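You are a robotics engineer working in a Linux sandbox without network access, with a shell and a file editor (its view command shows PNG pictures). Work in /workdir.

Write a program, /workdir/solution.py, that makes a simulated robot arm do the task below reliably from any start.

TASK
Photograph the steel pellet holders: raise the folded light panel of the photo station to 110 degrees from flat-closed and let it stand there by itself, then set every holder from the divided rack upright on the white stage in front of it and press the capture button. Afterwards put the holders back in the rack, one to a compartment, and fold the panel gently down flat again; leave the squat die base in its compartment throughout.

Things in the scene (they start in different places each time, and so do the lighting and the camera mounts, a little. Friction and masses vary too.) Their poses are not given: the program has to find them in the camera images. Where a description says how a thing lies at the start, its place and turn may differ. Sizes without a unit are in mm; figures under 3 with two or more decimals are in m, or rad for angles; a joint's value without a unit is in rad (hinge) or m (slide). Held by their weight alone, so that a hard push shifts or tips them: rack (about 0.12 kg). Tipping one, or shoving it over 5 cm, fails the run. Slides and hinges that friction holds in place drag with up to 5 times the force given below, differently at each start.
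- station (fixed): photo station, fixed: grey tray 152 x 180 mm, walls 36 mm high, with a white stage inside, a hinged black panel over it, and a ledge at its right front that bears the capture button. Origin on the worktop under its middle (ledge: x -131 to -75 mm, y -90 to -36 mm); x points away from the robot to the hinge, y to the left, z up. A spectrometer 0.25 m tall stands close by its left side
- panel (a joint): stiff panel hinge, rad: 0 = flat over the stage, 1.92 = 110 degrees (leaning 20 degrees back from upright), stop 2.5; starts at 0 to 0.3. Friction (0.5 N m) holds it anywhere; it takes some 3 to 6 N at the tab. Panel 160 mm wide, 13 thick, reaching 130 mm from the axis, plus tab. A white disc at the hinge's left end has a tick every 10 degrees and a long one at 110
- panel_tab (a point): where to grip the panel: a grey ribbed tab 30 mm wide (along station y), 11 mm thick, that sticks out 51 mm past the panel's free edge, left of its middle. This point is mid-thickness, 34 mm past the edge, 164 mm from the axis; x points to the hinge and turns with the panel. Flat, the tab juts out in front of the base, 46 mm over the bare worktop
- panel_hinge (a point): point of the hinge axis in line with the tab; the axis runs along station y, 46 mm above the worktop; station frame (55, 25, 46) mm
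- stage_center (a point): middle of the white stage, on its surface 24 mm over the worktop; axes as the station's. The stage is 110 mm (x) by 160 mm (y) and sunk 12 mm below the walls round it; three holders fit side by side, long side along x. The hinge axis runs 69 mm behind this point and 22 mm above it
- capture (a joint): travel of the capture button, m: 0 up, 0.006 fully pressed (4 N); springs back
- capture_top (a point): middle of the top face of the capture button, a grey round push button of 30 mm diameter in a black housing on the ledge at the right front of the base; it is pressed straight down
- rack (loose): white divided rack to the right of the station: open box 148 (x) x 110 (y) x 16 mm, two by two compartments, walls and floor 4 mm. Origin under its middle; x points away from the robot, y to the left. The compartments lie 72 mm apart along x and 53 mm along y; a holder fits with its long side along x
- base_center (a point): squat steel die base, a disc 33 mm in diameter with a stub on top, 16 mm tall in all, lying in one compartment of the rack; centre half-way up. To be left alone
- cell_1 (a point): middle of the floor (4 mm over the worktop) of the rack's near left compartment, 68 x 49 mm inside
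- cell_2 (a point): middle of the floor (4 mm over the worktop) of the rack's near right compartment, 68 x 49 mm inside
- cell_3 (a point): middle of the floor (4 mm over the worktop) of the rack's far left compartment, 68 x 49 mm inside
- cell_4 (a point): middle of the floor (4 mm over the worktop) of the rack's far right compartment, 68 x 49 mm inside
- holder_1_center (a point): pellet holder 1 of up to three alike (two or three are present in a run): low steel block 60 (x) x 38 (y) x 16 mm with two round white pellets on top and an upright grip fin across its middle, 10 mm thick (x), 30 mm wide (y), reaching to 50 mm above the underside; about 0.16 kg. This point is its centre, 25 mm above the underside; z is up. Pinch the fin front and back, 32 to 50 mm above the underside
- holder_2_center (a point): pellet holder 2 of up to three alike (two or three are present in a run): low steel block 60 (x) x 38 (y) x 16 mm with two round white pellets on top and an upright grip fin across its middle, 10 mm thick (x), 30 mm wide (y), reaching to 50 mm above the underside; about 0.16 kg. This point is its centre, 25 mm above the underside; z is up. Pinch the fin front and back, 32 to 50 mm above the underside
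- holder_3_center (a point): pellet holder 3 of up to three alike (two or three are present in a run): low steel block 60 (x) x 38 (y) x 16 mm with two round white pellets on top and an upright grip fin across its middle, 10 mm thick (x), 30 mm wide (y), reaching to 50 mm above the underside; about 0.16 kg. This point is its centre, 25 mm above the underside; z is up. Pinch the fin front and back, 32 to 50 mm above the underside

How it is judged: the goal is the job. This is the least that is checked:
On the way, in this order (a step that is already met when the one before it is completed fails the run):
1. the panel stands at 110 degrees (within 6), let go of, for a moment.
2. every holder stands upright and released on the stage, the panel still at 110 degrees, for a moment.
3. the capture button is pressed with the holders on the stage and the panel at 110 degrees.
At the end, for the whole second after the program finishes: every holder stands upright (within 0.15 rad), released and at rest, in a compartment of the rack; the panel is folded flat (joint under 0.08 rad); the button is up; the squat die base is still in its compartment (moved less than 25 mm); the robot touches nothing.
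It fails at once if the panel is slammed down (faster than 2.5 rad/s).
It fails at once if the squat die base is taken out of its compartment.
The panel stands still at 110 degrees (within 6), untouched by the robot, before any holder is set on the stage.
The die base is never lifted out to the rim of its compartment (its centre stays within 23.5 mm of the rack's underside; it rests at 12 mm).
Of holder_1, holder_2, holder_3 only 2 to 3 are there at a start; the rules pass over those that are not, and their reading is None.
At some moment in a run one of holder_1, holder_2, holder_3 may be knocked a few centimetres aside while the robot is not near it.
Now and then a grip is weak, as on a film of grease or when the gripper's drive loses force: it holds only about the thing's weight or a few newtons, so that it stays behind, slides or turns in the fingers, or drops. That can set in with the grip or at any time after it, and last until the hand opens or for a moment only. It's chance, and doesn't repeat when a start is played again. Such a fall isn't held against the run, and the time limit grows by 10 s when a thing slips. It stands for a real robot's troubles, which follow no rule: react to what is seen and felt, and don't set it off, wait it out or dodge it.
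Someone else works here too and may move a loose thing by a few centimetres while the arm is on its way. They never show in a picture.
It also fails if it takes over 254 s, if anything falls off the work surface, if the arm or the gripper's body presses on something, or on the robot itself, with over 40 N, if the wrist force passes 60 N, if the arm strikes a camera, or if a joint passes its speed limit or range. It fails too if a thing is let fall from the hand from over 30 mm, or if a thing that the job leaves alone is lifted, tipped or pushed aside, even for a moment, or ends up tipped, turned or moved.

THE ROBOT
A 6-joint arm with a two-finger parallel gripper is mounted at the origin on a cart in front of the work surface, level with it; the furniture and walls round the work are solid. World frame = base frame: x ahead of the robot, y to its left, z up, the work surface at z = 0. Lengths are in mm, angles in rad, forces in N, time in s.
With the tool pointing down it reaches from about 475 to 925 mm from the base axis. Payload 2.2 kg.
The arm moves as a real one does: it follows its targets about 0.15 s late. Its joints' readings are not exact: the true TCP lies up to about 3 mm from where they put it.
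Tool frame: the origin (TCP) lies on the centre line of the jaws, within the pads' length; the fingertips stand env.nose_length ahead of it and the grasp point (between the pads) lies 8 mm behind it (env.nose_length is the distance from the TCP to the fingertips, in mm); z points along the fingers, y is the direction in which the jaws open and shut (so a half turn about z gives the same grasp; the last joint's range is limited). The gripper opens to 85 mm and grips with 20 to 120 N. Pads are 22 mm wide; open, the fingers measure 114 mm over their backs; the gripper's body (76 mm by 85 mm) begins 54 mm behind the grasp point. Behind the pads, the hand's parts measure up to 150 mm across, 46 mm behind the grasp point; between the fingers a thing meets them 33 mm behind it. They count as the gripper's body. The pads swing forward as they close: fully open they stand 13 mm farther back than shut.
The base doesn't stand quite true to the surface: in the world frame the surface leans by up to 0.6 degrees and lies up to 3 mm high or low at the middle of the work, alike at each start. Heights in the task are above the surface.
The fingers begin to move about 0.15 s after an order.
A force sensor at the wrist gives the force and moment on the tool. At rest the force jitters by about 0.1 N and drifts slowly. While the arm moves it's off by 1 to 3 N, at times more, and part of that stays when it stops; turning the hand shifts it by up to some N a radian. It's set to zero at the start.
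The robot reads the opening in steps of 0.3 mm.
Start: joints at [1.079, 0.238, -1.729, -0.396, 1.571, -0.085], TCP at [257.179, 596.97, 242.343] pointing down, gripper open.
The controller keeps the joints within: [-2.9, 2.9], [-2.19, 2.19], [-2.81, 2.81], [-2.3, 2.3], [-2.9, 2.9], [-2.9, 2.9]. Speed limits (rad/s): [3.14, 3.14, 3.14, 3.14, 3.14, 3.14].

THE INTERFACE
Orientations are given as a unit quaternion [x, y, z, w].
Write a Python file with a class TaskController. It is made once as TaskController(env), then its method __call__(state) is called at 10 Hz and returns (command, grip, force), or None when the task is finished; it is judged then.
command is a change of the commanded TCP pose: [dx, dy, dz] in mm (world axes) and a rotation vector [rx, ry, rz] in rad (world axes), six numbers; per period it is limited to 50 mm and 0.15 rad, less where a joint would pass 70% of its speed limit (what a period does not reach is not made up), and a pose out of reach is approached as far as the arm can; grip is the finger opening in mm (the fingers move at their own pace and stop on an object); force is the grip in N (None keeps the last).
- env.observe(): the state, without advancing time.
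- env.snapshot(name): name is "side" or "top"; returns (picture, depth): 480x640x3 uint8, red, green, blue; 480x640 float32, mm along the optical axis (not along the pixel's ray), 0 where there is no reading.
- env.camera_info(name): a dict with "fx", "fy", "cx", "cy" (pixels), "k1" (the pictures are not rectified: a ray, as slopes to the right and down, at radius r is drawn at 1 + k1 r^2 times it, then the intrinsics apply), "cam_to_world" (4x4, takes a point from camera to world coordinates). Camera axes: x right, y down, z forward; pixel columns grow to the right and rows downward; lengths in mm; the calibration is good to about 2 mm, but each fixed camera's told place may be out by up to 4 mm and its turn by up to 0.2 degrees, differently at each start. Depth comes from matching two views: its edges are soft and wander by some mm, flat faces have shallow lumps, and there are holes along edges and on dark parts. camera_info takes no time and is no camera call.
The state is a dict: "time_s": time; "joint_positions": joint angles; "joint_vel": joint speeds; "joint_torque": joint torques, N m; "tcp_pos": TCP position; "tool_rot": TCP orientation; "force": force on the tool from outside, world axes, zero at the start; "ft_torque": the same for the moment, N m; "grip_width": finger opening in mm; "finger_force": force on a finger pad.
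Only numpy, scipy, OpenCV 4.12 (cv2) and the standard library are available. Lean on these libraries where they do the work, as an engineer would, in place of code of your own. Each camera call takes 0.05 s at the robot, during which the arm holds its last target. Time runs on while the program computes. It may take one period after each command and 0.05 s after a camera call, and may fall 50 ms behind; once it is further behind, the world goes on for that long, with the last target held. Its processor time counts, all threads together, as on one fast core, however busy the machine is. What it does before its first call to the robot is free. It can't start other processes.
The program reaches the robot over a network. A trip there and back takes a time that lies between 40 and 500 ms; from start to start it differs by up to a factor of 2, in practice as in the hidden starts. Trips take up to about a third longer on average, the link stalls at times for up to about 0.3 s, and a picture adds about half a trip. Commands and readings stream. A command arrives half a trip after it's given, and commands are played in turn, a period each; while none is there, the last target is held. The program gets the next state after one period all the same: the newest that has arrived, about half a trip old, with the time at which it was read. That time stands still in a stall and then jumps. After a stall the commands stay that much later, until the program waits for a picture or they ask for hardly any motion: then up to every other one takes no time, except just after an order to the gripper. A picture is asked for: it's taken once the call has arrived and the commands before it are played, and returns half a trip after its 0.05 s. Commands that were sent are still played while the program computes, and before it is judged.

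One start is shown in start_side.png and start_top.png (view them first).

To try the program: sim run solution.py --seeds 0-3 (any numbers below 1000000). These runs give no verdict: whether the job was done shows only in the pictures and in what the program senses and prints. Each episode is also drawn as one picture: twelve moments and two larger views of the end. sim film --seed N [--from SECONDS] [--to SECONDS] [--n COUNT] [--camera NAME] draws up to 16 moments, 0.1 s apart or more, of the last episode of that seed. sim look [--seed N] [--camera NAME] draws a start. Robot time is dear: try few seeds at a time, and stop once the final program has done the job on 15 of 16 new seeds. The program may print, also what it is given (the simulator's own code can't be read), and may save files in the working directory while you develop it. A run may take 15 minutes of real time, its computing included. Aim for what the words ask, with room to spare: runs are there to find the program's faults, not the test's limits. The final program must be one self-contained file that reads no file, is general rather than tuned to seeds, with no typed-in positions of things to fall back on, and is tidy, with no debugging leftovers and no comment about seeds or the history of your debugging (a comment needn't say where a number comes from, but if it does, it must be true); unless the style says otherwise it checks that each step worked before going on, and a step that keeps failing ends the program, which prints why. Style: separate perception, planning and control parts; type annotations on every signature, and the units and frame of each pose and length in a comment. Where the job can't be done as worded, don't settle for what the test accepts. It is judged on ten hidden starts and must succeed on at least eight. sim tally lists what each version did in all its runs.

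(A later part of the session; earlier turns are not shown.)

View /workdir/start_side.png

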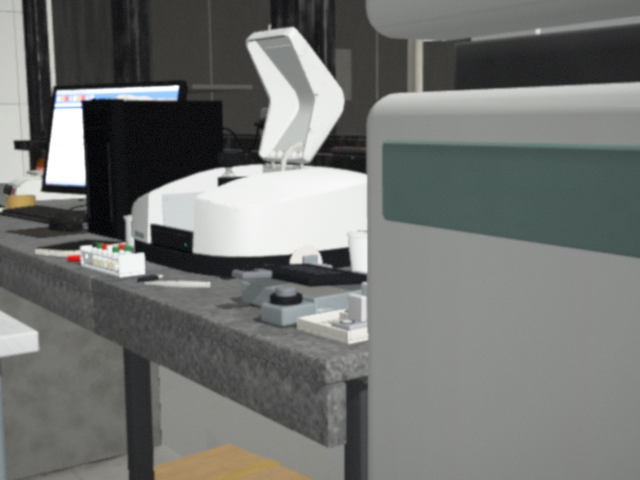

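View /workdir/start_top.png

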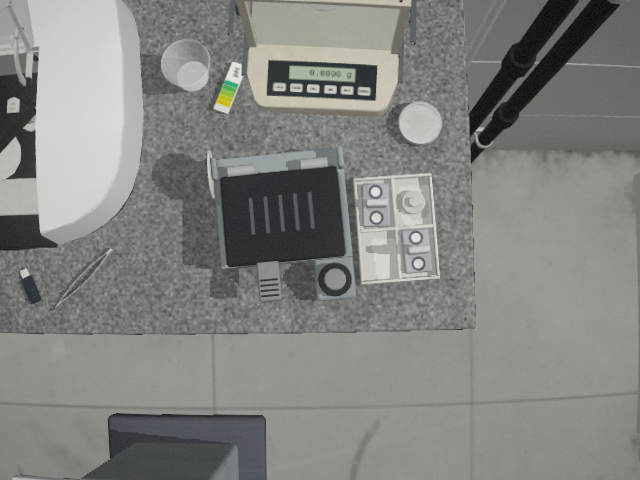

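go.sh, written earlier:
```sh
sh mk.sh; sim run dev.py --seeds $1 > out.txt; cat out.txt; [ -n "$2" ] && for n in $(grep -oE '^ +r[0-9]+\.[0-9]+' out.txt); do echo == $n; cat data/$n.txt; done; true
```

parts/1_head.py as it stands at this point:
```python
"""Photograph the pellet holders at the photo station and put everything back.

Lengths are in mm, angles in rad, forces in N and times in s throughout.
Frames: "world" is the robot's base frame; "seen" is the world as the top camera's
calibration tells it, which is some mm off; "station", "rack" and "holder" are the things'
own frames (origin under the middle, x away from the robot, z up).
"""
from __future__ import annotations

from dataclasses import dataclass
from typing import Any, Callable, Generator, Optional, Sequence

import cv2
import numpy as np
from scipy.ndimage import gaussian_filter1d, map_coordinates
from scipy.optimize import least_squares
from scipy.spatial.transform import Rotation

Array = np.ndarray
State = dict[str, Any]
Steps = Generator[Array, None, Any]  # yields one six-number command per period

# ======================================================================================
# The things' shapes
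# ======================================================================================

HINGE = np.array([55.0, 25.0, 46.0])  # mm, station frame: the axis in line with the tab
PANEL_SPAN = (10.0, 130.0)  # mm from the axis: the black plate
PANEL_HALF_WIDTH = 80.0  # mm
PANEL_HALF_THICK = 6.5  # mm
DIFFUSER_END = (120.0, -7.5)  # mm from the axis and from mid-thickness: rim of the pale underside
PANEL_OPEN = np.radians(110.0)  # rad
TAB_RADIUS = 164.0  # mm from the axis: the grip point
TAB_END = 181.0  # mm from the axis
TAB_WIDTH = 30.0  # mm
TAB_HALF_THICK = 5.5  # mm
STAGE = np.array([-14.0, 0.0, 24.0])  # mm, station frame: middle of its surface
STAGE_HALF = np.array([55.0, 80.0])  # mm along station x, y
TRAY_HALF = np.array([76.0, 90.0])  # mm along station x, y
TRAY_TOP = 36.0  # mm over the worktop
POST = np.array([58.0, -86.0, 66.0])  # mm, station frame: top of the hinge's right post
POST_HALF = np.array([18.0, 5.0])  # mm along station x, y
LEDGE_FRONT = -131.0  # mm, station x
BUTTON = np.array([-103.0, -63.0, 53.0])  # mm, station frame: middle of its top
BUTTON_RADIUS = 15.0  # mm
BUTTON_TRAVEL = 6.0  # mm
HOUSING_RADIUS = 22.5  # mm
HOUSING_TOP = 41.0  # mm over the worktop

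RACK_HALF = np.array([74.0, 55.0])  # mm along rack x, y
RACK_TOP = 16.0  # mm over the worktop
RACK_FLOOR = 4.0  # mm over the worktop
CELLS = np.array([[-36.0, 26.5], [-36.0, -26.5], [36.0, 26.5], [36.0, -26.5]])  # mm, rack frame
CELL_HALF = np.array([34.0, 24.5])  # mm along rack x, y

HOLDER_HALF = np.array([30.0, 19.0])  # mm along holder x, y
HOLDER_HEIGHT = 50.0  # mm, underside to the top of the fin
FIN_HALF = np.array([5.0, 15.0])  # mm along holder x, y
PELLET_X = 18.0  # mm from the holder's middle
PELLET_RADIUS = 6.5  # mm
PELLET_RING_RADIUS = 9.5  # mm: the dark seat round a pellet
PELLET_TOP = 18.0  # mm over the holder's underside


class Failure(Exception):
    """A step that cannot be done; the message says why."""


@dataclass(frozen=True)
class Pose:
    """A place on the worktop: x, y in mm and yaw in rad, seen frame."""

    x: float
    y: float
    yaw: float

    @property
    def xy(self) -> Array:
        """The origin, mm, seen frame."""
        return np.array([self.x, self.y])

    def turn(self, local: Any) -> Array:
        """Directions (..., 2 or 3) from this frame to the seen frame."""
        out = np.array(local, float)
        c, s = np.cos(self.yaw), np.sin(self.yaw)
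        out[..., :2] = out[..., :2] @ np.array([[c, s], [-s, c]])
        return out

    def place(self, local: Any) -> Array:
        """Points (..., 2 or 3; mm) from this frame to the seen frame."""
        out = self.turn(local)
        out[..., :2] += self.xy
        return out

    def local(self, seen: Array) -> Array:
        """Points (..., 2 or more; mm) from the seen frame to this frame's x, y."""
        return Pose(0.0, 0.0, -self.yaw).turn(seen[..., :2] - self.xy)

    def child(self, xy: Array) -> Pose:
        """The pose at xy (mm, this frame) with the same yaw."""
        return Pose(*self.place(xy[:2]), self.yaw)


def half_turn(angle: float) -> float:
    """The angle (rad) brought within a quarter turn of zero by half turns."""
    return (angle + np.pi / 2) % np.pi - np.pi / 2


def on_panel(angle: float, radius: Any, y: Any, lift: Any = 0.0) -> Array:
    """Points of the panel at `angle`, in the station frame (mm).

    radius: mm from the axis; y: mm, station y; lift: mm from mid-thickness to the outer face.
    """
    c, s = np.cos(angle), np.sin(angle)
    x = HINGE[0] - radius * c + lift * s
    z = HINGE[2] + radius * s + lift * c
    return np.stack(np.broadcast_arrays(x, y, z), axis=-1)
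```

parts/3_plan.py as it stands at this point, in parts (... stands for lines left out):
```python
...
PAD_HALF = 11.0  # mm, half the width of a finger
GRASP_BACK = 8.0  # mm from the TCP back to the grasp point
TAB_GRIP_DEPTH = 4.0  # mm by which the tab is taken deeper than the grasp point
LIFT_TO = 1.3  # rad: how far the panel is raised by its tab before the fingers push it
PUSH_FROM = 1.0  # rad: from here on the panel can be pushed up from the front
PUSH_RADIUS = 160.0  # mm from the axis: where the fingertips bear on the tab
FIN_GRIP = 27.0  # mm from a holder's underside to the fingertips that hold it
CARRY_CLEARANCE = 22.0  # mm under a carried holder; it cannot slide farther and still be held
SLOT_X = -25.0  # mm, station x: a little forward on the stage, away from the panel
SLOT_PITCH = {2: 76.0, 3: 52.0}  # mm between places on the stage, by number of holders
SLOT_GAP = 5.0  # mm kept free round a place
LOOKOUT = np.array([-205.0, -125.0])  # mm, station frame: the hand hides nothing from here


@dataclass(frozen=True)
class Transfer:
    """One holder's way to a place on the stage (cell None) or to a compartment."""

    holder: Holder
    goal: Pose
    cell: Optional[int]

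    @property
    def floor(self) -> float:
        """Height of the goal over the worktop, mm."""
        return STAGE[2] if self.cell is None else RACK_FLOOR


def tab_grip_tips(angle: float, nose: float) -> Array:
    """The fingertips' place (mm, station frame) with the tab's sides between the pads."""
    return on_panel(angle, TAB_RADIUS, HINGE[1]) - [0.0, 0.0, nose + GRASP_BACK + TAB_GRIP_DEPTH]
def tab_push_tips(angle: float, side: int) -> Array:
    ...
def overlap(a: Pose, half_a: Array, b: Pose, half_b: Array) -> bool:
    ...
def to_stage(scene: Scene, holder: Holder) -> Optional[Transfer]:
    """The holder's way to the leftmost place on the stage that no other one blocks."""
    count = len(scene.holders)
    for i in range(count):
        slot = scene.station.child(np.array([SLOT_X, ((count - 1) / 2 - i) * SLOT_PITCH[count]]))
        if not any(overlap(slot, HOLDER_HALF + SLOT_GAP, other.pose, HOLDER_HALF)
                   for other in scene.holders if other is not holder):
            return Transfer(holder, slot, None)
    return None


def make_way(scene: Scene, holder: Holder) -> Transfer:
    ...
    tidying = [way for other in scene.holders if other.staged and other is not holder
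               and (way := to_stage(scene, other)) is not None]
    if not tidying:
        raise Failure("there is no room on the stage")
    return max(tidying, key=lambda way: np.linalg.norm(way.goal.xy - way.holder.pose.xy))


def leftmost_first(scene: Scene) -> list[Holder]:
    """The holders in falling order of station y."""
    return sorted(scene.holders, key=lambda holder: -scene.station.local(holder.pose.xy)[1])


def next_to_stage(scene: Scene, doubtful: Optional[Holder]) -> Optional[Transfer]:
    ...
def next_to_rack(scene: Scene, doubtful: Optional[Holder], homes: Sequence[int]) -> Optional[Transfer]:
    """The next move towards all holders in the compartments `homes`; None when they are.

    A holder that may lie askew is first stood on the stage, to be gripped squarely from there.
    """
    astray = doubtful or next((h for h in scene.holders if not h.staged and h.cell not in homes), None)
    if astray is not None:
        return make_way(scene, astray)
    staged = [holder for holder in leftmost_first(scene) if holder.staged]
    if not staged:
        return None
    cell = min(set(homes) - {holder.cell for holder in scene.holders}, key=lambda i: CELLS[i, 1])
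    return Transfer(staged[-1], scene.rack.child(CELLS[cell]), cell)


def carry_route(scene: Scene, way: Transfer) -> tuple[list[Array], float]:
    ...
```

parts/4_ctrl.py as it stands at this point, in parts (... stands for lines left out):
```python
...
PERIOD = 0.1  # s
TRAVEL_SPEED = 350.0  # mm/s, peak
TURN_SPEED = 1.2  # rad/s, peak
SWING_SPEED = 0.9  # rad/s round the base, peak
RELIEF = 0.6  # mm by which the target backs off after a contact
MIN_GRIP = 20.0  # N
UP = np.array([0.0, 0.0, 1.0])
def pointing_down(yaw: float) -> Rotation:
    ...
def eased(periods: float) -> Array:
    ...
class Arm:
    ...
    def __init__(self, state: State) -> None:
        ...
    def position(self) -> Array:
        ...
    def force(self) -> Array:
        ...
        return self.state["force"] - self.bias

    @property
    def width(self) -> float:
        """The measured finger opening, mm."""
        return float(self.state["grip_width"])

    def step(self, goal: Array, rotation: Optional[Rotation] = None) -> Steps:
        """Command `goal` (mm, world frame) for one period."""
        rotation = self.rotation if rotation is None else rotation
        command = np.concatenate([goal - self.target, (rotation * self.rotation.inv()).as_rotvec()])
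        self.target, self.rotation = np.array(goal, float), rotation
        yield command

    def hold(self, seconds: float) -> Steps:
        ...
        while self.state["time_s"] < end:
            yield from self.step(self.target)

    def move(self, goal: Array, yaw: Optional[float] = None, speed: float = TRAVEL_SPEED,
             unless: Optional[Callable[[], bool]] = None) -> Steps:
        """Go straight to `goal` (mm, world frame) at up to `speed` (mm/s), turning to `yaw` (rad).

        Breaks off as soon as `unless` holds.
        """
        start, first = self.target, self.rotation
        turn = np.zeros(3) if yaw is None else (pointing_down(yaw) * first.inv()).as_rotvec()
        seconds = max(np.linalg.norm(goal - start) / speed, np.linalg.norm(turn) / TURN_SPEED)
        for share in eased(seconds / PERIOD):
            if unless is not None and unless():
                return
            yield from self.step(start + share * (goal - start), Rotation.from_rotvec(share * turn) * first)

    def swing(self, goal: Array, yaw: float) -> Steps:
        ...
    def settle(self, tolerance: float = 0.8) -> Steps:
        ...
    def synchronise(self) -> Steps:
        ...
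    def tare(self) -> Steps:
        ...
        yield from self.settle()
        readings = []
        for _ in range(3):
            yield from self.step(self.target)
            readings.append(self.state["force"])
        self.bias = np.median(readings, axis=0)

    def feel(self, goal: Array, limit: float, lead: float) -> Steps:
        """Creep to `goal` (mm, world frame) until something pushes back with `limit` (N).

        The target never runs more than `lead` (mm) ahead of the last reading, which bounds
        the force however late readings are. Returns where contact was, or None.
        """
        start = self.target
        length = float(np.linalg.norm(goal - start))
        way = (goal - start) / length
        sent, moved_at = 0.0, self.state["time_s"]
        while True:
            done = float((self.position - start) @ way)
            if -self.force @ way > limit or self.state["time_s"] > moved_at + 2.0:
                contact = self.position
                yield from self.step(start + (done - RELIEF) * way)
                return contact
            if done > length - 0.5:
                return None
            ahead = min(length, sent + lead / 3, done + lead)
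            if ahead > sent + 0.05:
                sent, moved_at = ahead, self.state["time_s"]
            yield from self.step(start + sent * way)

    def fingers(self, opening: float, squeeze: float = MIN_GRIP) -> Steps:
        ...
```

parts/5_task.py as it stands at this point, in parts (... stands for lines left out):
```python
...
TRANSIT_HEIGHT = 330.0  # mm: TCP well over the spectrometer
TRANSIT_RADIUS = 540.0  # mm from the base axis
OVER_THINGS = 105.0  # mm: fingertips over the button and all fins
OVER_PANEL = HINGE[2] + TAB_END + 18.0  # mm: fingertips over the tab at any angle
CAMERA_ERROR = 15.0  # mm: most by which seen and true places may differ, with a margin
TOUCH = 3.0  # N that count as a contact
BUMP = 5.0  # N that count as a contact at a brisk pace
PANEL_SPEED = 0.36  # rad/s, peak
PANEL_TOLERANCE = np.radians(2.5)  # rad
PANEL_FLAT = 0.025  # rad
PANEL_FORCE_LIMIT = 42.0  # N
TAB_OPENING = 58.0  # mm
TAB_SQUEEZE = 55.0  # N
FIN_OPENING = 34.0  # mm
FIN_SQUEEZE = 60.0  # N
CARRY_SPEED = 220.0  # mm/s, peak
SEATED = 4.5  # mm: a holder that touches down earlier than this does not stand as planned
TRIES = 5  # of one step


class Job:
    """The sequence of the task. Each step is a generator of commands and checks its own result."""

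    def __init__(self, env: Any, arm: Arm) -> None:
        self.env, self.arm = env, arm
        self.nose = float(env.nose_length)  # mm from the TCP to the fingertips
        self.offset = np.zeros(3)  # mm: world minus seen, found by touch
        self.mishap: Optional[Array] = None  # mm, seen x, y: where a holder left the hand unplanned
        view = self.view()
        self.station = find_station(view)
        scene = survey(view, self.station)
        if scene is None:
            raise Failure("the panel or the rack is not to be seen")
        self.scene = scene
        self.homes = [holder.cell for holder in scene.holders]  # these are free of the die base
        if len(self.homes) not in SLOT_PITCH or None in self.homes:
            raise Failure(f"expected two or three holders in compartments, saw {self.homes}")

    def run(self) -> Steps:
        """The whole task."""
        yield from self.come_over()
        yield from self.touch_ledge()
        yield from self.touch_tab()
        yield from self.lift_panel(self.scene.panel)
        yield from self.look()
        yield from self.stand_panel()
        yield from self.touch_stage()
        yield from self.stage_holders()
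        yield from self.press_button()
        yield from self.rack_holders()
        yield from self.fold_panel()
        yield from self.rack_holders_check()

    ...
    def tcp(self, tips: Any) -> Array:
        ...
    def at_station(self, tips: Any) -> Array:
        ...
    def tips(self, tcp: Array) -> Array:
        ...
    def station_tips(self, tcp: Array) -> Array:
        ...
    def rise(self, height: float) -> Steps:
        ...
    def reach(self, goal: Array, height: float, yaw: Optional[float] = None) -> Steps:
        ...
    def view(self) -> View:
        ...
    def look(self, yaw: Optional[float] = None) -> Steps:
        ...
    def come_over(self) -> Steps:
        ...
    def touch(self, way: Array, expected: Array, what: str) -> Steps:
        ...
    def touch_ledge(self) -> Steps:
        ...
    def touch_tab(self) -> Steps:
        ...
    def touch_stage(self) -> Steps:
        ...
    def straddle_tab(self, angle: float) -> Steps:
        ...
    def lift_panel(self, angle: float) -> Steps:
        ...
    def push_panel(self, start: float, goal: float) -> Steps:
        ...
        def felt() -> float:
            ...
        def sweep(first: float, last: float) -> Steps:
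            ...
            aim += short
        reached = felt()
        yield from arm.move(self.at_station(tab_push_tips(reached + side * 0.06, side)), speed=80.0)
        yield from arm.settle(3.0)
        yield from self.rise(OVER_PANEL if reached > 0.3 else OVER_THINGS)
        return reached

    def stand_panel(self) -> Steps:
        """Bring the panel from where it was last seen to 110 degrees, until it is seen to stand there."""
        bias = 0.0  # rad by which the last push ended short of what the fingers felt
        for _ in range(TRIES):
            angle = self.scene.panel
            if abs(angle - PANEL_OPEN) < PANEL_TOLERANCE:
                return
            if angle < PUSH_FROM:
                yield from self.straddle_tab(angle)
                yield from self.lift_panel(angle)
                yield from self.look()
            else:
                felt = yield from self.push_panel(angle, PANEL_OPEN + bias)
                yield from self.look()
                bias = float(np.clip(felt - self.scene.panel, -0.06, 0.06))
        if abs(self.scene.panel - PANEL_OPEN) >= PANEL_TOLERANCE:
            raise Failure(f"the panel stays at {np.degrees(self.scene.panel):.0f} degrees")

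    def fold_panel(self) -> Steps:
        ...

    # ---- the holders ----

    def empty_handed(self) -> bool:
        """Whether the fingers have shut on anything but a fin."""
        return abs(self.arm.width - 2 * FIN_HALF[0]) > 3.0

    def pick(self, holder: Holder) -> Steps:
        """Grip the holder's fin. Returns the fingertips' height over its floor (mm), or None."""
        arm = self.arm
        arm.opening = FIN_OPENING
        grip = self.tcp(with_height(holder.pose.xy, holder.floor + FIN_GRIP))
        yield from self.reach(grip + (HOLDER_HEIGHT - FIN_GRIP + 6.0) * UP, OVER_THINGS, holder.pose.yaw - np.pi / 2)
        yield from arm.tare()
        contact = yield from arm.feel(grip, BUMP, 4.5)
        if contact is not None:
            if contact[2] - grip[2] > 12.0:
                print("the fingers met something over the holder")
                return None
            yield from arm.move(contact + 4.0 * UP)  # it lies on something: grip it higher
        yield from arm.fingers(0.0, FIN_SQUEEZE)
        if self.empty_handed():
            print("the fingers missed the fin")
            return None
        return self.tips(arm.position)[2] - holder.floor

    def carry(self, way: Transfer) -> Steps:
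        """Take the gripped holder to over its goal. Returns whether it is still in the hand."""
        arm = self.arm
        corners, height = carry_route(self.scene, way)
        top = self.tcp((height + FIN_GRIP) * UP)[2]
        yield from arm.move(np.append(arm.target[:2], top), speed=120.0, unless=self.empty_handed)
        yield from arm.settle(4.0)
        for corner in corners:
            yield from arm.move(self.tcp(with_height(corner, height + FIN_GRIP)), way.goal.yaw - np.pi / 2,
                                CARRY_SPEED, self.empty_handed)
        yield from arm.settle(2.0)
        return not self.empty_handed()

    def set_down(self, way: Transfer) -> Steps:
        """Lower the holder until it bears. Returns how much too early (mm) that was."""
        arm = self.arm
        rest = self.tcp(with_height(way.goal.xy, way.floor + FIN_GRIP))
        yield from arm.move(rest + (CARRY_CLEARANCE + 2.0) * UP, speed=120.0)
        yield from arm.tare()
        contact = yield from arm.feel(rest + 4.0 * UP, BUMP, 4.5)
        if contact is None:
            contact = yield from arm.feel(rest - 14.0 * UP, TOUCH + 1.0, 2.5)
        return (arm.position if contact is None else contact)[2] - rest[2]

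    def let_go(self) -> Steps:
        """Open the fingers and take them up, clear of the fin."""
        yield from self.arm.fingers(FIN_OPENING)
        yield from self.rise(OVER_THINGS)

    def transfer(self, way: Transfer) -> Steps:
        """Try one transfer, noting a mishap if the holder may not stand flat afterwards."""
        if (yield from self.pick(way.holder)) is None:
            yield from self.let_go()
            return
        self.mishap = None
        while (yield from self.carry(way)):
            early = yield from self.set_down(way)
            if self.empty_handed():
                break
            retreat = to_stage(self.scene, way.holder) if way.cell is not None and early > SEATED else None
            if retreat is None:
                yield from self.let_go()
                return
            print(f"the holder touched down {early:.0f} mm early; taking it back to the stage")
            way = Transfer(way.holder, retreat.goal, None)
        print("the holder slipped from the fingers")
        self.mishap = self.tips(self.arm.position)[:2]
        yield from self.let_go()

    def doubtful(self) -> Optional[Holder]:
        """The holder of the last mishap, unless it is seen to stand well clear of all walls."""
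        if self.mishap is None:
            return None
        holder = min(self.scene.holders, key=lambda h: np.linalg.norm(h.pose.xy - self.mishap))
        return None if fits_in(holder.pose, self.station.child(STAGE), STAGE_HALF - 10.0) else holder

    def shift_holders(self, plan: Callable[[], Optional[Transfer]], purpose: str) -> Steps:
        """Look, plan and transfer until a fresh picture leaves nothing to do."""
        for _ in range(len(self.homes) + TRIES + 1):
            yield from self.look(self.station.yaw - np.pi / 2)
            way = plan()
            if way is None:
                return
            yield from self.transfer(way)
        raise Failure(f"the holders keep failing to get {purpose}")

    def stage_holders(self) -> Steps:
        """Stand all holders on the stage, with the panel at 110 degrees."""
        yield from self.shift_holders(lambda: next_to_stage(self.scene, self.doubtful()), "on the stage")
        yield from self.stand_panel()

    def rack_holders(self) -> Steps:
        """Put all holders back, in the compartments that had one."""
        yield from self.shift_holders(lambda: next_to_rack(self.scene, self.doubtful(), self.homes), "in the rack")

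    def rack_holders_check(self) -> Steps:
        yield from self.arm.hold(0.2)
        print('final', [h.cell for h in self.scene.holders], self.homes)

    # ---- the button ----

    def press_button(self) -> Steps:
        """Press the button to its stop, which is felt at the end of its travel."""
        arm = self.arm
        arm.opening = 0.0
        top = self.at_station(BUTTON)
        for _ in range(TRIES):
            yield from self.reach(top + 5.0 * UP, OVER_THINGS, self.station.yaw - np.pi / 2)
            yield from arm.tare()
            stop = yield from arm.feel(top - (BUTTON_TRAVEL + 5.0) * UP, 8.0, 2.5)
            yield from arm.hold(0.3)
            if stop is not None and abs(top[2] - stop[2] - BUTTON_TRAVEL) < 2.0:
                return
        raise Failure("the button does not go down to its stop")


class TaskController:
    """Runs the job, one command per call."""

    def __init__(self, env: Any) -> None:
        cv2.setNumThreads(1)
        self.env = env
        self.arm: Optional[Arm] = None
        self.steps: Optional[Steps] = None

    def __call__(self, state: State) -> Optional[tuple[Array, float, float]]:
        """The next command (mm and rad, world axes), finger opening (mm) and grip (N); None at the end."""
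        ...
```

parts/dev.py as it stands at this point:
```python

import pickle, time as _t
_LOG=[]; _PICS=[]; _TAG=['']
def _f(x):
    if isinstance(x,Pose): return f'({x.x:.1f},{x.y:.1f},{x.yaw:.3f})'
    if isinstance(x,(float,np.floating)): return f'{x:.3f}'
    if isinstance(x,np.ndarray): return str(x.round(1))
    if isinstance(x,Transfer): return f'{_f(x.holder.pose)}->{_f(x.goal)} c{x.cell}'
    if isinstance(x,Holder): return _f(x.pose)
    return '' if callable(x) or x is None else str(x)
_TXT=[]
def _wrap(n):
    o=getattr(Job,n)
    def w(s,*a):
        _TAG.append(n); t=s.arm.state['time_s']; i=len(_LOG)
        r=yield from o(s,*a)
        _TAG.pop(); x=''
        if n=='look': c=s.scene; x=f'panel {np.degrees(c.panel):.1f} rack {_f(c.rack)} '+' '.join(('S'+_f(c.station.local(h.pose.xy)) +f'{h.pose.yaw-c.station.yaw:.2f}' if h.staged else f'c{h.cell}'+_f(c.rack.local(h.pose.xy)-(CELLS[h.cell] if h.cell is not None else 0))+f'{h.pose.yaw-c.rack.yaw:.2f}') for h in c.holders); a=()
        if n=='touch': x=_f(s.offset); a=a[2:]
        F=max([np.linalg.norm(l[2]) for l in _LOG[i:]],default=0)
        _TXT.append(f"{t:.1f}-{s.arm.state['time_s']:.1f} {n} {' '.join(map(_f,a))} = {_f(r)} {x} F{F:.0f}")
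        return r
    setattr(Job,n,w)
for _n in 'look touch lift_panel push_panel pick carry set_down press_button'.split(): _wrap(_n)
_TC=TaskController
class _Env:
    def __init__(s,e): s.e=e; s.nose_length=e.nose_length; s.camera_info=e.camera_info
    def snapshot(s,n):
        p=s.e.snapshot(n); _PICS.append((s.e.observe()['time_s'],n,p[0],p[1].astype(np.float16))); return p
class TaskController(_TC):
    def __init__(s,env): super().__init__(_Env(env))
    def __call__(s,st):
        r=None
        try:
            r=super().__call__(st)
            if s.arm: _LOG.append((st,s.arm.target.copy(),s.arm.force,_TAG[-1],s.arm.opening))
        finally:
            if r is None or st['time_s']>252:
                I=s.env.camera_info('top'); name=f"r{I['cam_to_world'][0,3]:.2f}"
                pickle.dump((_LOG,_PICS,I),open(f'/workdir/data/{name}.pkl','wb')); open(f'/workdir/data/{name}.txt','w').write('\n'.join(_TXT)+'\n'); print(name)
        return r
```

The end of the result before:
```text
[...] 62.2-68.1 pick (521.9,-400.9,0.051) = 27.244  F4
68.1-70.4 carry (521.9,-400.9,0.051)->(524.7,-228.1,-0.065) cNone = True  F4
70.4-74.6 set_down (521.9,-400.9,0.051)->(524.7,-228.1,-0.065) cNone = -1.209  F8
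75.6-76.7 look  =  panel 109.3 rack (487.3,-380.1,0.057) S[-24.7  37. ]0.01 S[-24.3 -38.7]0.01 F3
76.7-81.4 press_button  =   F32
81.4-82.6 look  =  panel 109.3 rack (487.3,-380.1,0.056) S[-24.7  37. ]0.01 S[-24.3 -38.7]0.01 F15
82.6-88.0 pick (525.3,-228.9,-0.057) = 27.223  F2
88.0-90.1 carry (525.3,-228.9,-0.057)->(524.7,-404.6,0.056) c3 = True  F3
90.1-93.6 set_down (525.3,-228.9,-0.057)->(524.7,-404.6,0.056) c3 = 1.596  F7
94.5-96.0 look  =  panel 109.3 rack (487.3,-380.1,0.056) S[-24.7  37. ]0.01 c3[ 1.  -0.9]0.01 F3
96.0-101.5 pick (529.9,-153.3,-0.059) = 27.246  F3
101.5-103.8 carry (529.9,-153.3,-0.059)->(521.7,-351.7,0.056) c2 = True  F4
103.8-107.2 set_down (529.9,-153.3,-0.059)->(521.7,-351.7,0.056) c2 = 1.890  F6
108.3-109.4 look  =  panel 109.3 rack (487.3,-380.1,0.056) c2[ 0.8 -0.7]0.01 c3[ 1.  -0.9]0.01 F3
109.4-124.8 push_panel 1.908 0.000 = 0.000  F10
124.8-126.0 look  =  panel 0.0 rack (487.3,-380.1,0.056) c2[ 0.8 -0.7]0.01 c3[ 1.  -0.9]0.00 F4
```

```bash
cd /workdir; cat > lg.py <<'E'
import pickle,sys,numpy as np
np.set_printoptions(suppress=True,linewidth=200,precision=1)
l,p,I=pickle.load(open(f'data/{sys.argv[1]}.pkl','rb')); a,b=map(float,sys.argv[2:4]); k=int(sys.argv[4]) if len(sys.argv)>4 else 1
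for st,t,f,tag,o in l[::k]:
    if a<st['time_s']<b: print(round(st['time_s'],1),tag,t-st['tcp_pos'],st['tcp_pos'],f,(st['ft_torque']*1000).round(),o,round(st['grip_width'],1),round(st['finger_force'],1))
E
python3 lg.py r391.59 45 47.6; echo; python3 lg.py r391.59 53.5 57 2; echo;  python3 lg.py r391.59 109.4 124.8 4
```

View /workdir/pics/film_11_1.png

```text
45.0 pick [-0.  -0.2 -0.6] [ 521.6 -355.5   39.4] [-0.1  0.1 -0.1] [ -2. -29. -13.] 34.0 33.9 0.0
45.1 pick [-0.1 -0.1 -0.2] [ 521.6 -355.6   38.9] [-0.2  0.2 -0.1] [ -3. -24.  -7.] 0.0 33.9 0.0
45.2 pick [-0.1 -0.1 -0.1] [ 521.6 -355.6   38.8] [-0.3  0.3 -0.1] [ -2. -24.  -4.] 0.0 33.9 0.0
45.4 pick [-0.1 -0.1 -0.1] [ 521.6 -355.6   38.8] [-0.1  0.1 -0.1] [ -9. -22.  -7.] 0.0 33.9 0.0
45.5 pick [-0.1 -0.1 -0. ] [ 521.6 -355.6   38.8] [-0.   0.2 -0.1] [ -9. -18. -13.] 0.0 23.0 0.0
45.5 pick [-0.1 -0.1 -0. ] [ 521.6 -355.6   38.8] [ 0.   0.2 -0.2] [-15. -25.  -6.] 0.0 17.1 0.0
45.6 pick [-0.2  0.2 -0.3] [ 521.7 -355.9   39. ] [-0.2 -0.1  1.8] [-2. 97. -8.] 0.0 8.9 61.7
45.8 carry [-0.1  0.2  2.7] [ 521.7 -355.9   39. ] [-0.3 -0.2  1.1] [-53. 104. -12.] 0.0 8.9 61.7
45.9 carry [-0.2  0.  10.5] [ 521.7 -355.7   38.9] [ 0.  -0.  -0.3] [-20. -16. -10.] 0.0 9.9 5.5
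46.0 carry [-0.2  0.  21.1] [ 521.7 -355.7   38.9] [ 0.2 -0.1  0. ] [-56. -33.  -1.] 0.0 9.9 4.4
46.0 carry [ 0.8 -0.8 31.8] [ 520.8 -354.9   39.7] [-0.3 -0.1 -1. ] [-15. -25. -13.] 0.0 9.9 4.2
46.1 carry [ 1.3 -1.4 36. ] [ 520.2 -354.3   46. ] [ 0.3 -0.2 -0.1] [-11. -69.  -2.] 0.0 9.9 3.4
46.2 carry [ 1.5 -1.8 34. ] [ 520.1 -353.9   55.7] [-1.3 -0.  -1.2] [-6.  1. -9.] 0.0 9.9 3.1
46.4 carry [ 0.8 -0.9 21.9] [ 520.7 -354.8   67.8] [ 0.2 -0.9 -1.1] [  1. -25. -21.] 0.0 3.6 0.0
46.5 carry [ 0.1 -0.3 10.6] [ 521.4 -355.4   79.1] [-0.4 -1.8  0.3] [  1. -38. -18.] 0.0 0.0 0.0
46.5 carry [-0.3  0.   3. ] [ 521.8 -355.7   86.8] [-0.4 -0.1 -0.4] [ -3. -28. -11.] 0.0 0.0 0.0
46.6  [-0.1 -0.2  0.8] [ 521.6 -355.5   88.9] [-0.   0.2 -0.4] [-10. -24. -14.] 34.0 0.0 0.0
46.8  [ 0.2 -0.3  0.6] [ 521.4 -355.4   89.1] [-0.3  0.1 -0.2] [ -0. -27.  -7.] 34.0 0.0 0.0
46.9  [ 0.1 -0.3  0.5] [ 521.4 -355.4   89.3] [-0.3  0.2 -0.3] [  1. -20.  -8.] 34.0 0.0 0.0
47.0  [ 0.1 -0.3  0.3] [ 521.5 -355.4   89.4] [-0.   0.1 -0.3] [-14. -16. -18.] 34.0 9.5 0.0
47.0  [ 0.  -0.2  0.2] [ 521.5 -355.5   89.5] [ 0.   0.1 -0. ] [ -8. -23.  -3.] 34.0 24.7 0.0
47.1  [-0.  -0.2  0.1] [ 521.6 -355.5   89.6] [-0.1  0.1 -0.4] [ -8. -34.  -4.] 34.0 33.9 0.0
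47.2  [-0.  -0.2  6. ] [ 521.6 -355.5   89.7] [-0.3  0.2 -0.3] [ -0. -23.  -2.] 34.0 33.9 0.0
47.4  [-0.1 -0.1 17.1] [ 521.6 -355.5   89.7] [-0.1  0.  -0.4] [-19. -23.   4.] 34.0 33.9 0.0
47.5  [ 0.2 -0.4 22.1] [ 521.3 -355.3   90.6] [-0.1  0.2 -0.4] [-11. -16.  -9.] 34.0 33.9 0.0
47.5 look [-6.2  1.3 16.9] [ 521.3 -355.3   95.8] [-0.6  0.2 -0.3] [  4. -23. -13.] 34.0 33.9 0.0

53.7 pick [-0.1 -0.1 -0. ] [ 519.5 -354.    38.8] [-0.1  0.  -0.1] [ -3. -20. -12.] 0.0 33.9 0.0
53.9 pick [-0.2  0.2 -0.4] [ 519.7 -354.3   39.1] [ 0.2  0.  -0.2] [-17. -27. -14.] 0.0 8.9 61.3
54.0 carry [-0.1  0.2 10.4] [ 519.6 -354.4   39. ] [-0.3 -0.3  1.7] [-27. 123.  -5.] 0.0 8.9 61.7
54.3 carry [ 1.  -1.  31.3] [ 518.4 -353.1   40.2] [-0.3 -0.7 -2.4] [-11. -14.  -9.] 0.0 8.9 61.3
54.5 carry [ 1.8 -1.7 32.5] [ 517.6 -352.4   57.3] [-0.4  0.3 -2.7] [ -7. -22.  -7.] 0.0 8.9 61.3
54.7 carry [ 0.2 -0.4 12.3] [ 519.2 -353.7   80.5] [ 0.8  1.6 -1.3] [-15. -12.  -8.] 0.0 8.9 61.3
54.9 carry [0.  2.8 1.4] [ 519.5 -354.    91.4] [-0.3  0.  -0.7] [  0. -19.  -8.] 0.0 9.5 27.1
55.1 carry [ 0.7 23.3 -0. ] [ 519.4 -353.8   92.7] [-0.4 -0.5 -1.7] [-44.  -5.   1.] 0.0 8.6 65.1
55.3 carry [ 0.9 46.7 -0.9] [ 520.2 -342.5   93.6] [-0.4 -1.2 -1.5] [-46. -17. -18.] 0.0 8.6 65.1
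55.5 carry [ 1.3 59.5 -0.4] [ 521.  -313.7   93.1] [ 1.9 -0.  -2.5] [-32. -24. -10.] 0.0 8.6 65.1
55.7 carry [ 1.1 62.7 -0.4] [ 522.3 -275.2   93.1] [-0.8 -0.3 -3.8] [-20. -21. -13.] 0.0 8.6 65.2
55.9 carry [ 0.8 55.4 -0.5] [ 523.6 -233.3   93.2] [-1.1  0.9 -0. ] [  3. -28.  -7.] 0.0 8.6 65.2
56.1 carry [ 0.3 37.3 -0.5] [ 524.7 -194.5   93.2] [-0.6 -0.1 -3.2] [ 3. -9. -8.] 0.0 8.6 65.2
56.3 carry [-2.   7.3 -0.5] [ 527.  -161.6   93.2] [ 1.3  5.1 -2.9] [ 510. -226.  -12.] 0.0 8.6 65.3
56.5 set_down [-1.  -1.1 -7.6] [ 526.  -153.2   92.9] [-0.1  0.7 -1.7] [ 10.  -9. -11.] 0.0 8.6 65.3
56.7 set_down [-1.   0.1 -8.8] [ 526.  -154.4   91.5] [-0.1  0.3 -1.5] [-15. -28.  -7.] 0.0 8.6 65.3
56.9 set_down [ 0.8  3.  -1.7] [ 524.2 -157.3   84.4] [ 0.7  0.3 -2.2] [ -1. -17. -11.] 0.0 8.6 65.3

110.0 push_panel [ 1.1 -1.5 62.6] [ 333.7 -303.7  131.7] [-0.5 -1.4  0.1] [-12. -25.  -9.] 0.0 5.6 0.0
110.5 push_panel [ 0.3 -0.5 39.8] [ 334.5 -304.7  212.9] [-1.4  0.2  1.4] [-11. -14. -12.] 0.0 0.0 0.0
110.8 push_panel [34.  11.7  1. ] [ 338.1 -303.7  251.8] [-0.1  1.   1.3] [-12.  12.  -8.] 0.0 0.0 0.0
111.2 push_panel [70.  24.5  0.3] [ 391.  -285.   252.5] [-0.5  1.1  2.1] [-12.  -7.  -8.] 0.0 0.0 0.0
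111.7 push_panel [80.9 28.7 -0. ] [ 486.2 -251.7  252.7] [-0.4 -0.3  1.3] [ -2. -21. -20.] 0.0 0.0 0.0
112.0 push_panel [64.8 23.5 -0.7] [ 591.1 -215.   253.5] [ 2.  -2.8  3.8] [  2. -23. -23.] 0.0 0.0 0.0
112.5 push_panel [23.5  8.  -0.4] [ 669.8 -186.2  253.1] [ 0.4 -1.6  0.1] [  4. -30. -30.] 0.0 0.0 0.0
112.8 push_panel [ -0.1  -2.8 -34.1] [ 693.3 -175.5  251.2] [ 0.5 -1.3  1.8] [  9.  23. -24.] 0.0 0.0 0.0
113.2 push_panel [ 0.3  2.6 -8.8] [ 692.9 -180.9  206.6] [ 1.3 -1.3  1.5] [ 10. -18. -24.] 0.0 0.0 0.0
113.7 push_panel [ 0.   1.  -0.6] [ 693.2 -179.3  198.3] [ 1.2 -1.3  1.2] [ 14. -11. -19.] 0.0 0.0 0.0
114.0 push_panel [-0.2 -0.1 -0. ] [ 693.3 -178.2  197.8] [ 0.  -0.1 -0.1] [  5.  -5. -28.] 0.0 0.0 0.0
114.5 push_panel [-2.8 -0.1  2.4] [ 692.6 -177.9  196.8] [ 0.1 -0.2 -0.2] [ 15.  -8. -12.] 0.0 0.0 0.0
114.8 push_panel [-6.1 -0.7  3. ] [ 688.6 -176.9  199. ] [ 0.2 -0.3 -0. ] [ 11. -11. -15.] 0.0 0.0 0.0
115.2 push_panel [-8.7  0.4  2.8] [ 680.  -177.3  202.9] [ 0.2 -0.5  0.6] [ 10.  -6. -21.] 0.0 0.0 0.0
115.6 push_panel [-13.5   0.6   3. ] [ 669.9 -176.5  206.5] [ 5.5 -2.7 -2.3] [-319. -983.   -9.] 0.0 0.0 2.7
116.0 push_panel [-19.5   1.    2.5] [ 657.9 -175.7  209.9] [ 5.1 -2.1 -1.9] [-316. -985.  -11.] 0.0 0.0 2.8
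116.5 push_panel [-22.6   1.2   0.6] [ 640.7 -174.5  213.2] [ 5.4 -1.4 -1.9] [ -335. -1002.   -13.] 0.0 0.0 2.8
116.8 push_panel [-22.7   1.2  -2. ] [ 620.6 -173.2  215. ] [ 5.8 -2.9 -1. ] [ -363. -1023.   -25.] 0.0 0.0 2.8
117.2 push_panel [-23.8   1.2  -5.3] [ 600.7 -171.9  214.5] [ 6.6 -1.8 -1.9] [ -422. -1162.   -10.] 0.0 0.0 3.0
117.7 push_panel [-24.3   1.3  -9. ] [ 579.8 -170.6  211.3] [ 6.  -2.8 -1.5] [ -445. -1172.     3.] 0.0 0.0 2.9
118.0 push_panel [-23.9   1.3 -13. ] [ 558.9 -169.2  205.3] [ 6.8 -2.5 -0.5] [ -427. -1121.    -4.] 0.0 0.0 2.8
118.5 push_panel [-22.7   1.3 -17. ] [ 538.8 -168.   196.4] [ 6.2 -3.3  3.5] [-341. -852.   -6.] 0.0 0.0 2.7
118.8 push_panel [-20.    1.2 -19.5] [ 519.4 -166.8  183.7] [ 1.1 -0.2  8.8] [ -69. -140.  -11.] 0.0 -0.0 2.8
119.2 push_panel [-16.7   1.1 -20.7] [ 502.3 -165.8  168.2] [ 0.8 -0.   8.6] [ 25.  41. -25.] 0.0 -0.0 2.7
119.7 push_panel [-13.3   1.  -21.6] [ 487.9 -165.   151.7] [ 0.8 -1.6  5.8] [  7. -22. -22.] 0.0 -0.0 2.7
120.0 push_panel [ -9.9   1.  -22. ] [ 476.5 -164.4  135. ] [-2.6  0.5  7.4] [203. 432. -21.] 0.0 -0.0 2.7
120.5 push_panel [ -6.6   0.9 -20.3] [ 467.9 -164.   117.4] [-2.1  0.9  6.6] [133. 596. -26.] 0.0 -0.0 2.6
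120.8 push_panel [ -4.    0.9 -17.8] [ 461.9 -163.8  100.9] [-3.2  0.6  6. ] [ 61. 727. -34.] 0.0 -0.0 2.6
121.2 push_panel [ -1.9   0.8 -14.5] [ 458.2 -163.6   86.5] [-4.1 -0.4  6.4] [ 24. 876. -21.] 0.0 -0.0 2.6
121.7 push_panel [ -0.5   0.8 -10.8] [ 456.1 -163.6   74.8] [-4.8  0.2  6.1] [-47. 946. -19.] 0.0 -0.0 2.6
122.0 push_panel [ 0.2  0.8 -6.7] [ 455.1 -163.6   66.4] [-4.5 -0.4  4.9] [-93. 962. -21.] 0.0 -0.0 2.5
122.5 push_panel [ 0.5  0.8 -2.7] [ 454.8 -163.6   61.9] [-4.7 -0.9  5.7] [-127. 1025.  -28.] 0.0 -0.0 2.6
122.8 push_panel [ 0.6  0.9 -1.9] [ 454.8 -163.6   61.1] [-5.  -0.7  5.4] [-122. 1027.  -23.] 0.0 -0.0 2.6
123.2 push_panel [ 0.4  0.8 -3.8] [ 454.9 -163.6   61.1] [-4.5 -0.4  5.5] [-61. 961. -26.] 0.0 -0.0 2.5
123.7 push_panel [ 0.5  0.8 -1.9] [ 454.8 -163.6   59.2] [-6.  -0.5  6.9] [ -69. 1187.  -34.] 0.0 -0.0 3.3
124.0 push_panel [0.7 0.8 1.1] [ 454.8 -163.6   59.2] [-6.2 -0.4  7.2] [ -43. 1254.  -36.] 0.0 -0.0 3.5
124.5 push_panel [ 2.4 -0.4  6. ] [ 453.6 -162.4   62.8] [-0.4 -0.1 -0.7] [ 21.  -6. -24.] 0.0 0.0 0.0
```

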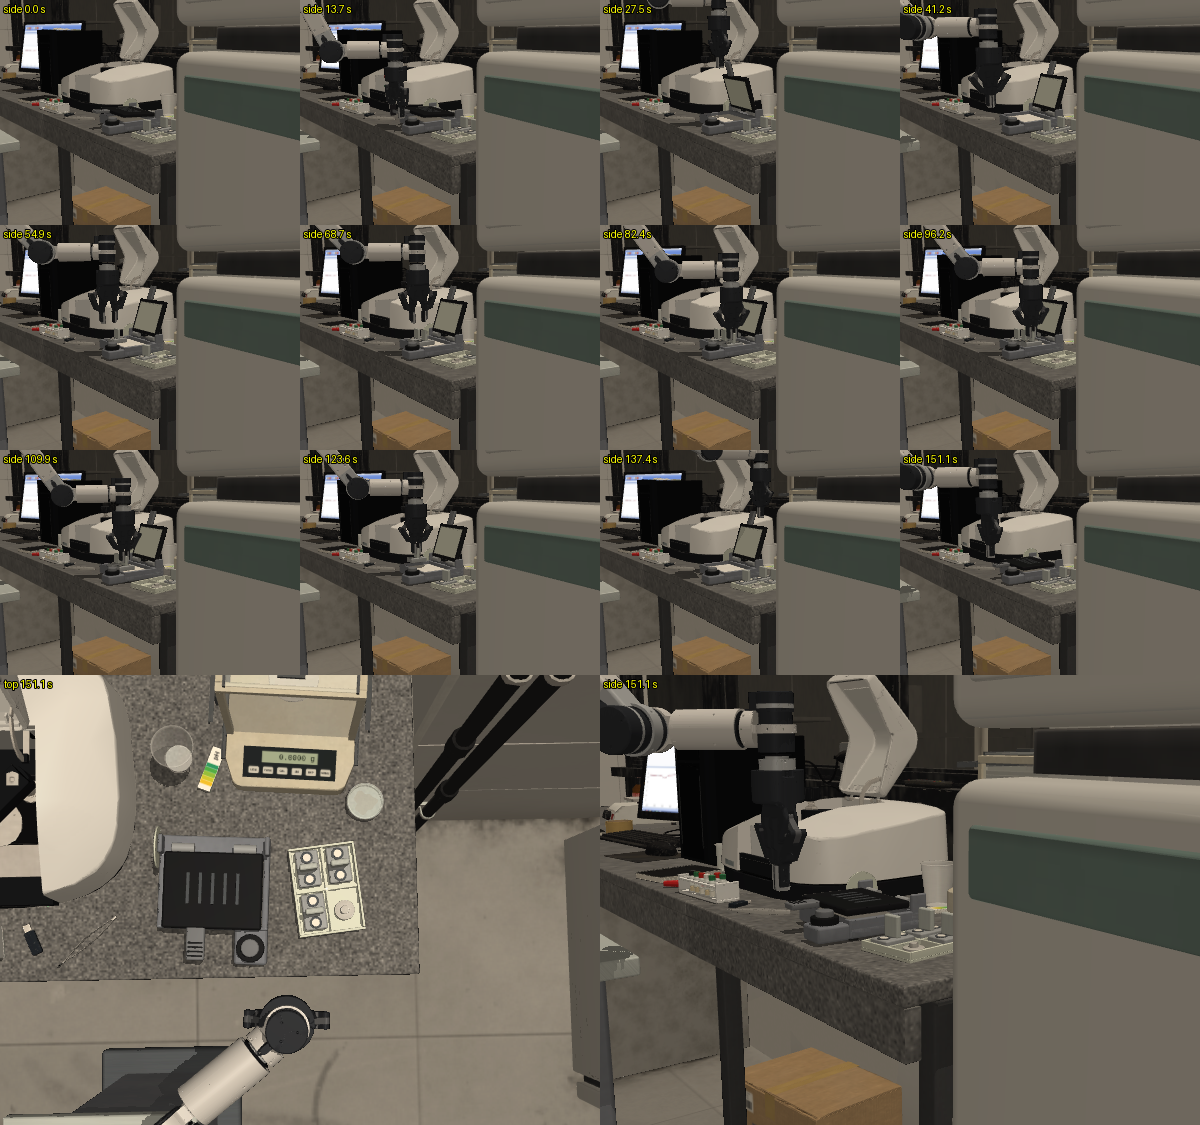

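```bash
cd /workdir; python3 - <<'E'
import re
def sub(f,a,b):
    s=open(f).read(); assert a in s,a; open(f,'w').write(s.replace(a,b))
sub('parts/1_head.py',"import least_squares","import least_squares, linear_sum_assignment")
sub('parts/1_head.py',"import dataclass","import dataclass, replace")
s=open('parts/2_perc.py').read()
s+='''def update(scene: Scene, view: View, held: Holder) -> Scene:
    """The scene with what a picture shows past the arm, which holds `held`; the rest stays."""
    rack = scene.rack if held.cell is not None else find_rack(view) or scene.rack
    holders = [holder for holder in scene.holders if holder is not held]
    seen = find_holders(view, scene.station, rack)
    if seen:
        moved = np.array([[np.linalg.norm(old.pose.xy - new.pose.xy) for new in seen] for old in holders])
        for i, j in zip(*linear_sum_assignment(moved**2)):
            if moved[i, j] < 50.0:
                holders[i] = seen[j]
    return replace(scene, rack=rack, holders=holders + [held])


'''
open('parts/2_perc.py','w').write(s)
sub('parts/3_plan.py',"def leftmost_first",'''def stands_clear(scene: Scene, holder: Holder) -> bool:
    """Whether the holder is on the stage and too far from walls and other holders to lean on them."""
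    return (fits_in(holder.pose, scene.station.child(STAGE), STAGE_HALF - LEAN_GAP - FIT_SLACK)
            and not any(overlap(holder.pose, HOLDER_HALF + LEAN_GAP, other.pose, HOLDER_HALF)
                        for other in scene.holders if other is not holder))


def put_back(holder: Holder) -> Transfer:
    """The way to where the holder was picked up."""
    return Transfer(holder, holder.pose, holder.floor, None)


def replan(scene: Scene, way: Transfer) -> Transfer:
    """The same transfer in a newer scene; back to its start if the stage has no room now."""
    if way.cell is not None:
        return replace(way, goal=scene.rack.child(CELLS[way.cell]))
    return to_stage(scene, way.holder) or put_back(way.holder)


def leftmost_first''')
s=open('parts/3_plan.py').read()
s=re.sub(r'class Transfer:.*?\n\n\ndef tab_grip','''class Transfer:
    """One holder's way to a new place."""

    holder: Holder
    goal: Pose
    floor: float  # mm over the worktop: what it will stand on
    cell: Optional[int]  # the compartment that it goes into, if any


def tab_grip''',s,flags=re.S)
s=s.replace("Transfer(holder, slot, None)","Transfer(holder, slot, STAGE[2], None)").replace("CELLS[cell]), cell)","CELLS[cell]), RACK_FLOOR, cell)")
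s=s.replace("LOOKOUT =","LEAN_GAP = 6.0  # mm: a holder leaning on a wall seems at most this far from it\nLOOKOUT =")
open('parts/3_plan.py','w').write(s)
sub('parts/4_ctrl.py','''    def step(self''','''    @property
    def grip_weak(self) -> bool:
        """Whether the pads press with much less than was ordered."""
        return self.state["finger_force"] < 0.4 * self.squeeze

    def step(self''')
s=open('parts/5_task.py').read()
a=s.index("    def pick(self"); b=s.index("    # ---- the button")
s=s[:a]+'''    def pick(self, holder: Holder) -> Steps:
        """Grip the holder's fin. Returns whether it is firmly between the pads."""
        arm = self.arm
        arm.opening = FIN_OPENING
        grip = self.tcp(with_height(holder.pose.xy, holder.floor + FIN_GRIP))
        over_fin = HOLDER_HEIGHT - FIN_GRIP + (6.0 if self.mishap is None else 30.0)
        yield from self.reach(grip + over_fin * UP, OVER_THINGS, holder.pose.yaw - np.pi / 2)
        yield from arm.tare()
        contact = yield from arm.feel(grip, BUMP, 4.5)
        if contact is not None:
            if contact[2] - grip[2] > 16.0:
                print("the fingers met something over the holder")
                return False
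            yield from arm.move(contact + 4.0 * UP)  # it lies on something: grip it higher
        yield from arm.fingers(0.0, FIN_SQUEEZE)
        if self.empty_handed() or arm.grip_weak:
            print("the fingers missed the fin or hold it weakly")
            return False
        return True

    def lift(self, way: Transfer) -> Steps:
        """Raise the gripped holder to the height that its way needs."""
        top = self.tcp((carry_route(self.scene, way)[1] + FIN_GRIP) * UP)[2]
        if top > self.arm.target[2] + 1.0:
            yield from self.arm.move(np.append(self.arm.target[:2], top), speed=120.0, unless=self.empty_handed)
            yield from self.arm.settle(4.0)

    def carry(self, way: Transfer) -> Steps:
        """Take the gripped holder to over its goal, stopping if it is lost."""
        yield from self.lift(way)
        for corner in carry_route(self.scene, way)[0]:
            goal = np.append(self.tcp(with_height(corner, 0.0))[:2], self.arm.target[2])
            yield from self.arm.move(goal, way.goal.yaw - np.pi / 2, CARRY_SPEED, self.empty_handed)
        yield from self.arm.settle(2.0)

    def set_down(self, way: Transfer) -> Steps:
        """Lower the holder until it bears. Returns how much too early (mm) that was; 0 if it fell."""
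        arm = self.arm
        rest = self.tcp(with_height(way.goal.xy, way.floor + FIN_GRIP))
        yield from arm.move(rest + (CARRY_CLEARANCE + 4.0) * UP, speed=120.0, unless=self.empty_handed)
        yield from arm.tare()
        for depth, limit, lead in ((4.0, BUMP, 4.5), (-12.0, TOUCH + 1.0, 2.5)):
            contact = yield from arm.feel(rest + depth * UP, limit, lead, self.empty_handed)
            if contact is not None:
                return contact[2] - rest[2]
        return 0.0

    def deliver(self, way: Transfer) -> Steps:
        """Take the gripped holder to its goal or else somewhere safe, noting if it may lie askew there."""
        yield from self.lift(way)
        if not self.empty_handed():
            self.scene = update(self.scene, self.view(), way.holder)
        if self.empty_handed():
            print("the holder stayed behind")
            return
        if self.arm.grip_weak:
            print("the grip has gone weak; putting the holder down to grip it anew")
            yield from self.set_down(put_back(way.holder))
            return
        way = replan(self.scene, way)
        while True:
            yield from self.carry(way)
            self.mishap = self.tips(self.arm.position)[:2]
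            if self.empty_handed():
                print("the holder fell on the way")
                return
            early = yield from self.set_down(way)
            if early < SEATED:
                self.mishap = None
                return
            print(f"the holder touched down {early:.0f} mm early")
            back = None if way.cell is None else to_stage(self.scene, way.holder)
            if back is None:
                return
            way = replace(back, holder=replace(way.holder, pose=way.goal))
            self.scene = replace(self.scene, holders=[way.holder if h is back.holder else h for h in self.scene.holders])

    def doubtful(self) -> Optional[Holder]:
        """The holder of the last mishap, unless it is seen to stand clear on the stage."""
        if self.mishap is None:
            return None
        holder = min(self.scene.holders, key=lambda h: np.linalg.norm(h.pose.xy - self.mishap))
        if stands_clear(self.scene, holder):
            self.mishap = None
            return None
        return holder

    def shift_holders(self, plan: Callable[[], Optional[Transfer]], where: str) -> Steps:
        """Transfer and look again until the plan finds nothing left to do."""
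        for _ in range(len(self.homes) + TRIES + 1):
            way = plan()
            if way is None:
                return
            if (yield from self.pick(way.holder)):
                yield from self.deliver(way)
            yield from self.arm.fingers(FIN_OPENING)
            yield from self.look(self.station.yaw - np.pi / 2)
        raise Failure(f"the holders keep failing to get {where}")

    def photograph(self) -> Steps:
        """Stand the holders on the stage and press the button, with all seen in place before and after."""
        for _ in range(TRIES):
            yield from self.shift_holders(lambda: next_to_stage(self.scene, self.doubtful()), "on the stage")
            yield from self.stand_panel()
            yield from self.press_button()
            yield from self.look()
            if self.panel_stands() and all(holder.staged for holder in self.scene.holders):
                return
        raise Failure("the holders or the panel do not stay in place for the photograph")

    def tidy_up(self) -> Steps:
        """Put the holders back in the compartments that had one and fold the panel, until all is seen so."""
        for _ in range(TRIES):
            yield from self.shift_holders(lambda: next_to_rack(self.scene, self.doubtful(), self.homes), "in the rack")
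            yield from self.fold_panel()
            if {holder.cell for holder in self.scene.holders} == set(self.homes):
                return
            yield from self.stand_panel()
        raise Failure("the holders do not stay in the rack")

'''+s[b:]
s=s.replace('''        yield from self.stage_holders()
        yield from self.press_button()
        yield from self.rack_holders()
        yield from self.fold_panel()
        yield from self.rack_holders_check()
''','''        yield from self.look()
        yield from self.photograph()
        yield from self.tidy_up()
''')
s=s.replace('''    def stand_panel(self''','''    def panel_stands(self) -> bool:
        """Whether the panel was last seen at 110 degrees."""
        return abs(self.scene.panel - PANEL_OPEN) < PANEL_TOLERANCE

    def stand_panel(self''').replace("if abs(angle - PANEL_OPEN) < PANEL_TOLERANCE:","if self.panel_stands():").replace("if abs(self.scene.panel - PANEL_OPEN) >= PANEL_TOLERANCE:","if not self.panel_stands():")
s=s.replace("SEATED = 4.5  # mm: a holder that touches down earlier than this does not stand as planned","SEATED = 8.5  # mm: a holder that touches down earlier than this may be on a wall, 12 mm high")
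s=s.replace("where a holder left the hand unplanned","where a holder may lie askew")
open('parts/5_task.py','w').write(s)
sub('parts/4_ctrl.py',"limit: float, lead: float) -> Steps:","limit: float, lead: float, unless: Optional[Callable[[], bool]] = None) -> Steps:")
sub('parts/4_ctrl.py',"Returns where contact was, or None.","Breaks off as soon as `unless` holds.\n        Returns the TCP at the contact (mm, world frame), or None if there was none.")
sub('parts/4_ctrl.py',"if done > length - 0.5:","if done > length - 0.5 or (unless is not None and unless()):")
sub('parts/dev.py',"F{F:.0f}\")","F{F:.0f}\"+(f\" minff {min([l[0]['finger_force'] for l in _LOG[i:]],default=0):.0f}\" if n in ('lift','carry','set_down') else ''))")
sub('parts/dev.py',"pick carry","pick lift carry")
E
sh go.sh 3-8
```

```text
seed 3: ran (158.78 s, 3.27 s of it while the program computed)
  peaks (forces smoothed over 0.04 s; joint_speed as a share of its limit): {'wrist_N': 29.79, 'joint_speed': 0.47}; upsets: ['holder_3 knocked at 27.6 s']
  printed:
    stopped: the panel, the rack or an upright holder is not to be seen
    r407.06
seed 4: ran (151.87 s, 4.33 s of it while the program computed)
  peaks (forces smoothed over 0.04 s; joint_speed as a share of its limit): {'wrist_N': 43.99, 'joint_speed': 0.46}
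  printed:
    the grip on the tab is lost or strained; letting go
    the holder stayed behind
    the holder stayed behind
    stopped: the panel, the rack or an upright holder is not to be seen
    r408.76
seed 5: ran (137.48 s, 2.41 s of it while the program computed)
  peaks (forces smoothed over 0.04 s; joint_speed as a share of its limit): {'wrist_N': 33.26, 'joint_speed': 0.47}; upsets: ['holder_2 knocked at 54.6 s']
  printed:
    stopped: the panel, the rack or an upright holder is not to be seen
    r382.64
seed 6: ran (132.41 s, 2.73 s of it while the program computed)
  peaks (forces smoothed over 0.04 s; joint_speed as a share of its limit): {'wrist_N': 32.93, 'joint_speed': 0.47}; upsets: ['holder_2 knocked at 16.4 s']
  printed:
    the holder stayed behind
    stopped: the panel, the rack or an upright holder is not to be seen
    r391.30
seed 7: ran (153.36 s, 1.86 s of it while the program computed)
  peaks (forces smoothed over 0.04 s; joint_speed as a share of its limit): {'wrist_N': 31.6, 'joint_speed': 0.47}; upsets: ['holder_2 knocked at 25.0 s']
  printed:
    stopped: the panel, the rack or an upright holder is not to be seen
    r408.80
seed 8: ran (168.4 s, 2.22 s of it while the program computed)
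  peaks (forces smoothed over 0.04 s; joint_speed as a share of its limit): {'wrist_N': 30.17, 'joint_speed': 0.47}; upsets: ['holder_3 knocked at 12.9 s']
  printed:
    the holder stayed behind
    the holder stayed behind
    done
    r381.53
seed 3 drawn, picture: /workdir/pics/film_17_3.png
seed 4 drawn, picture: /workdir/pics/film_17_4.png
seed 5 drawn, picture: /workdir/pics/film_17_5.png
seed 6 drawn, picture: /workdir/pics/film_17_6.png
seed 7 drawn, picture: /workdir/pics/film_17_7.png
seed 8 drawn, picture: /workdir/pics/film_17_8.png
6 run
```

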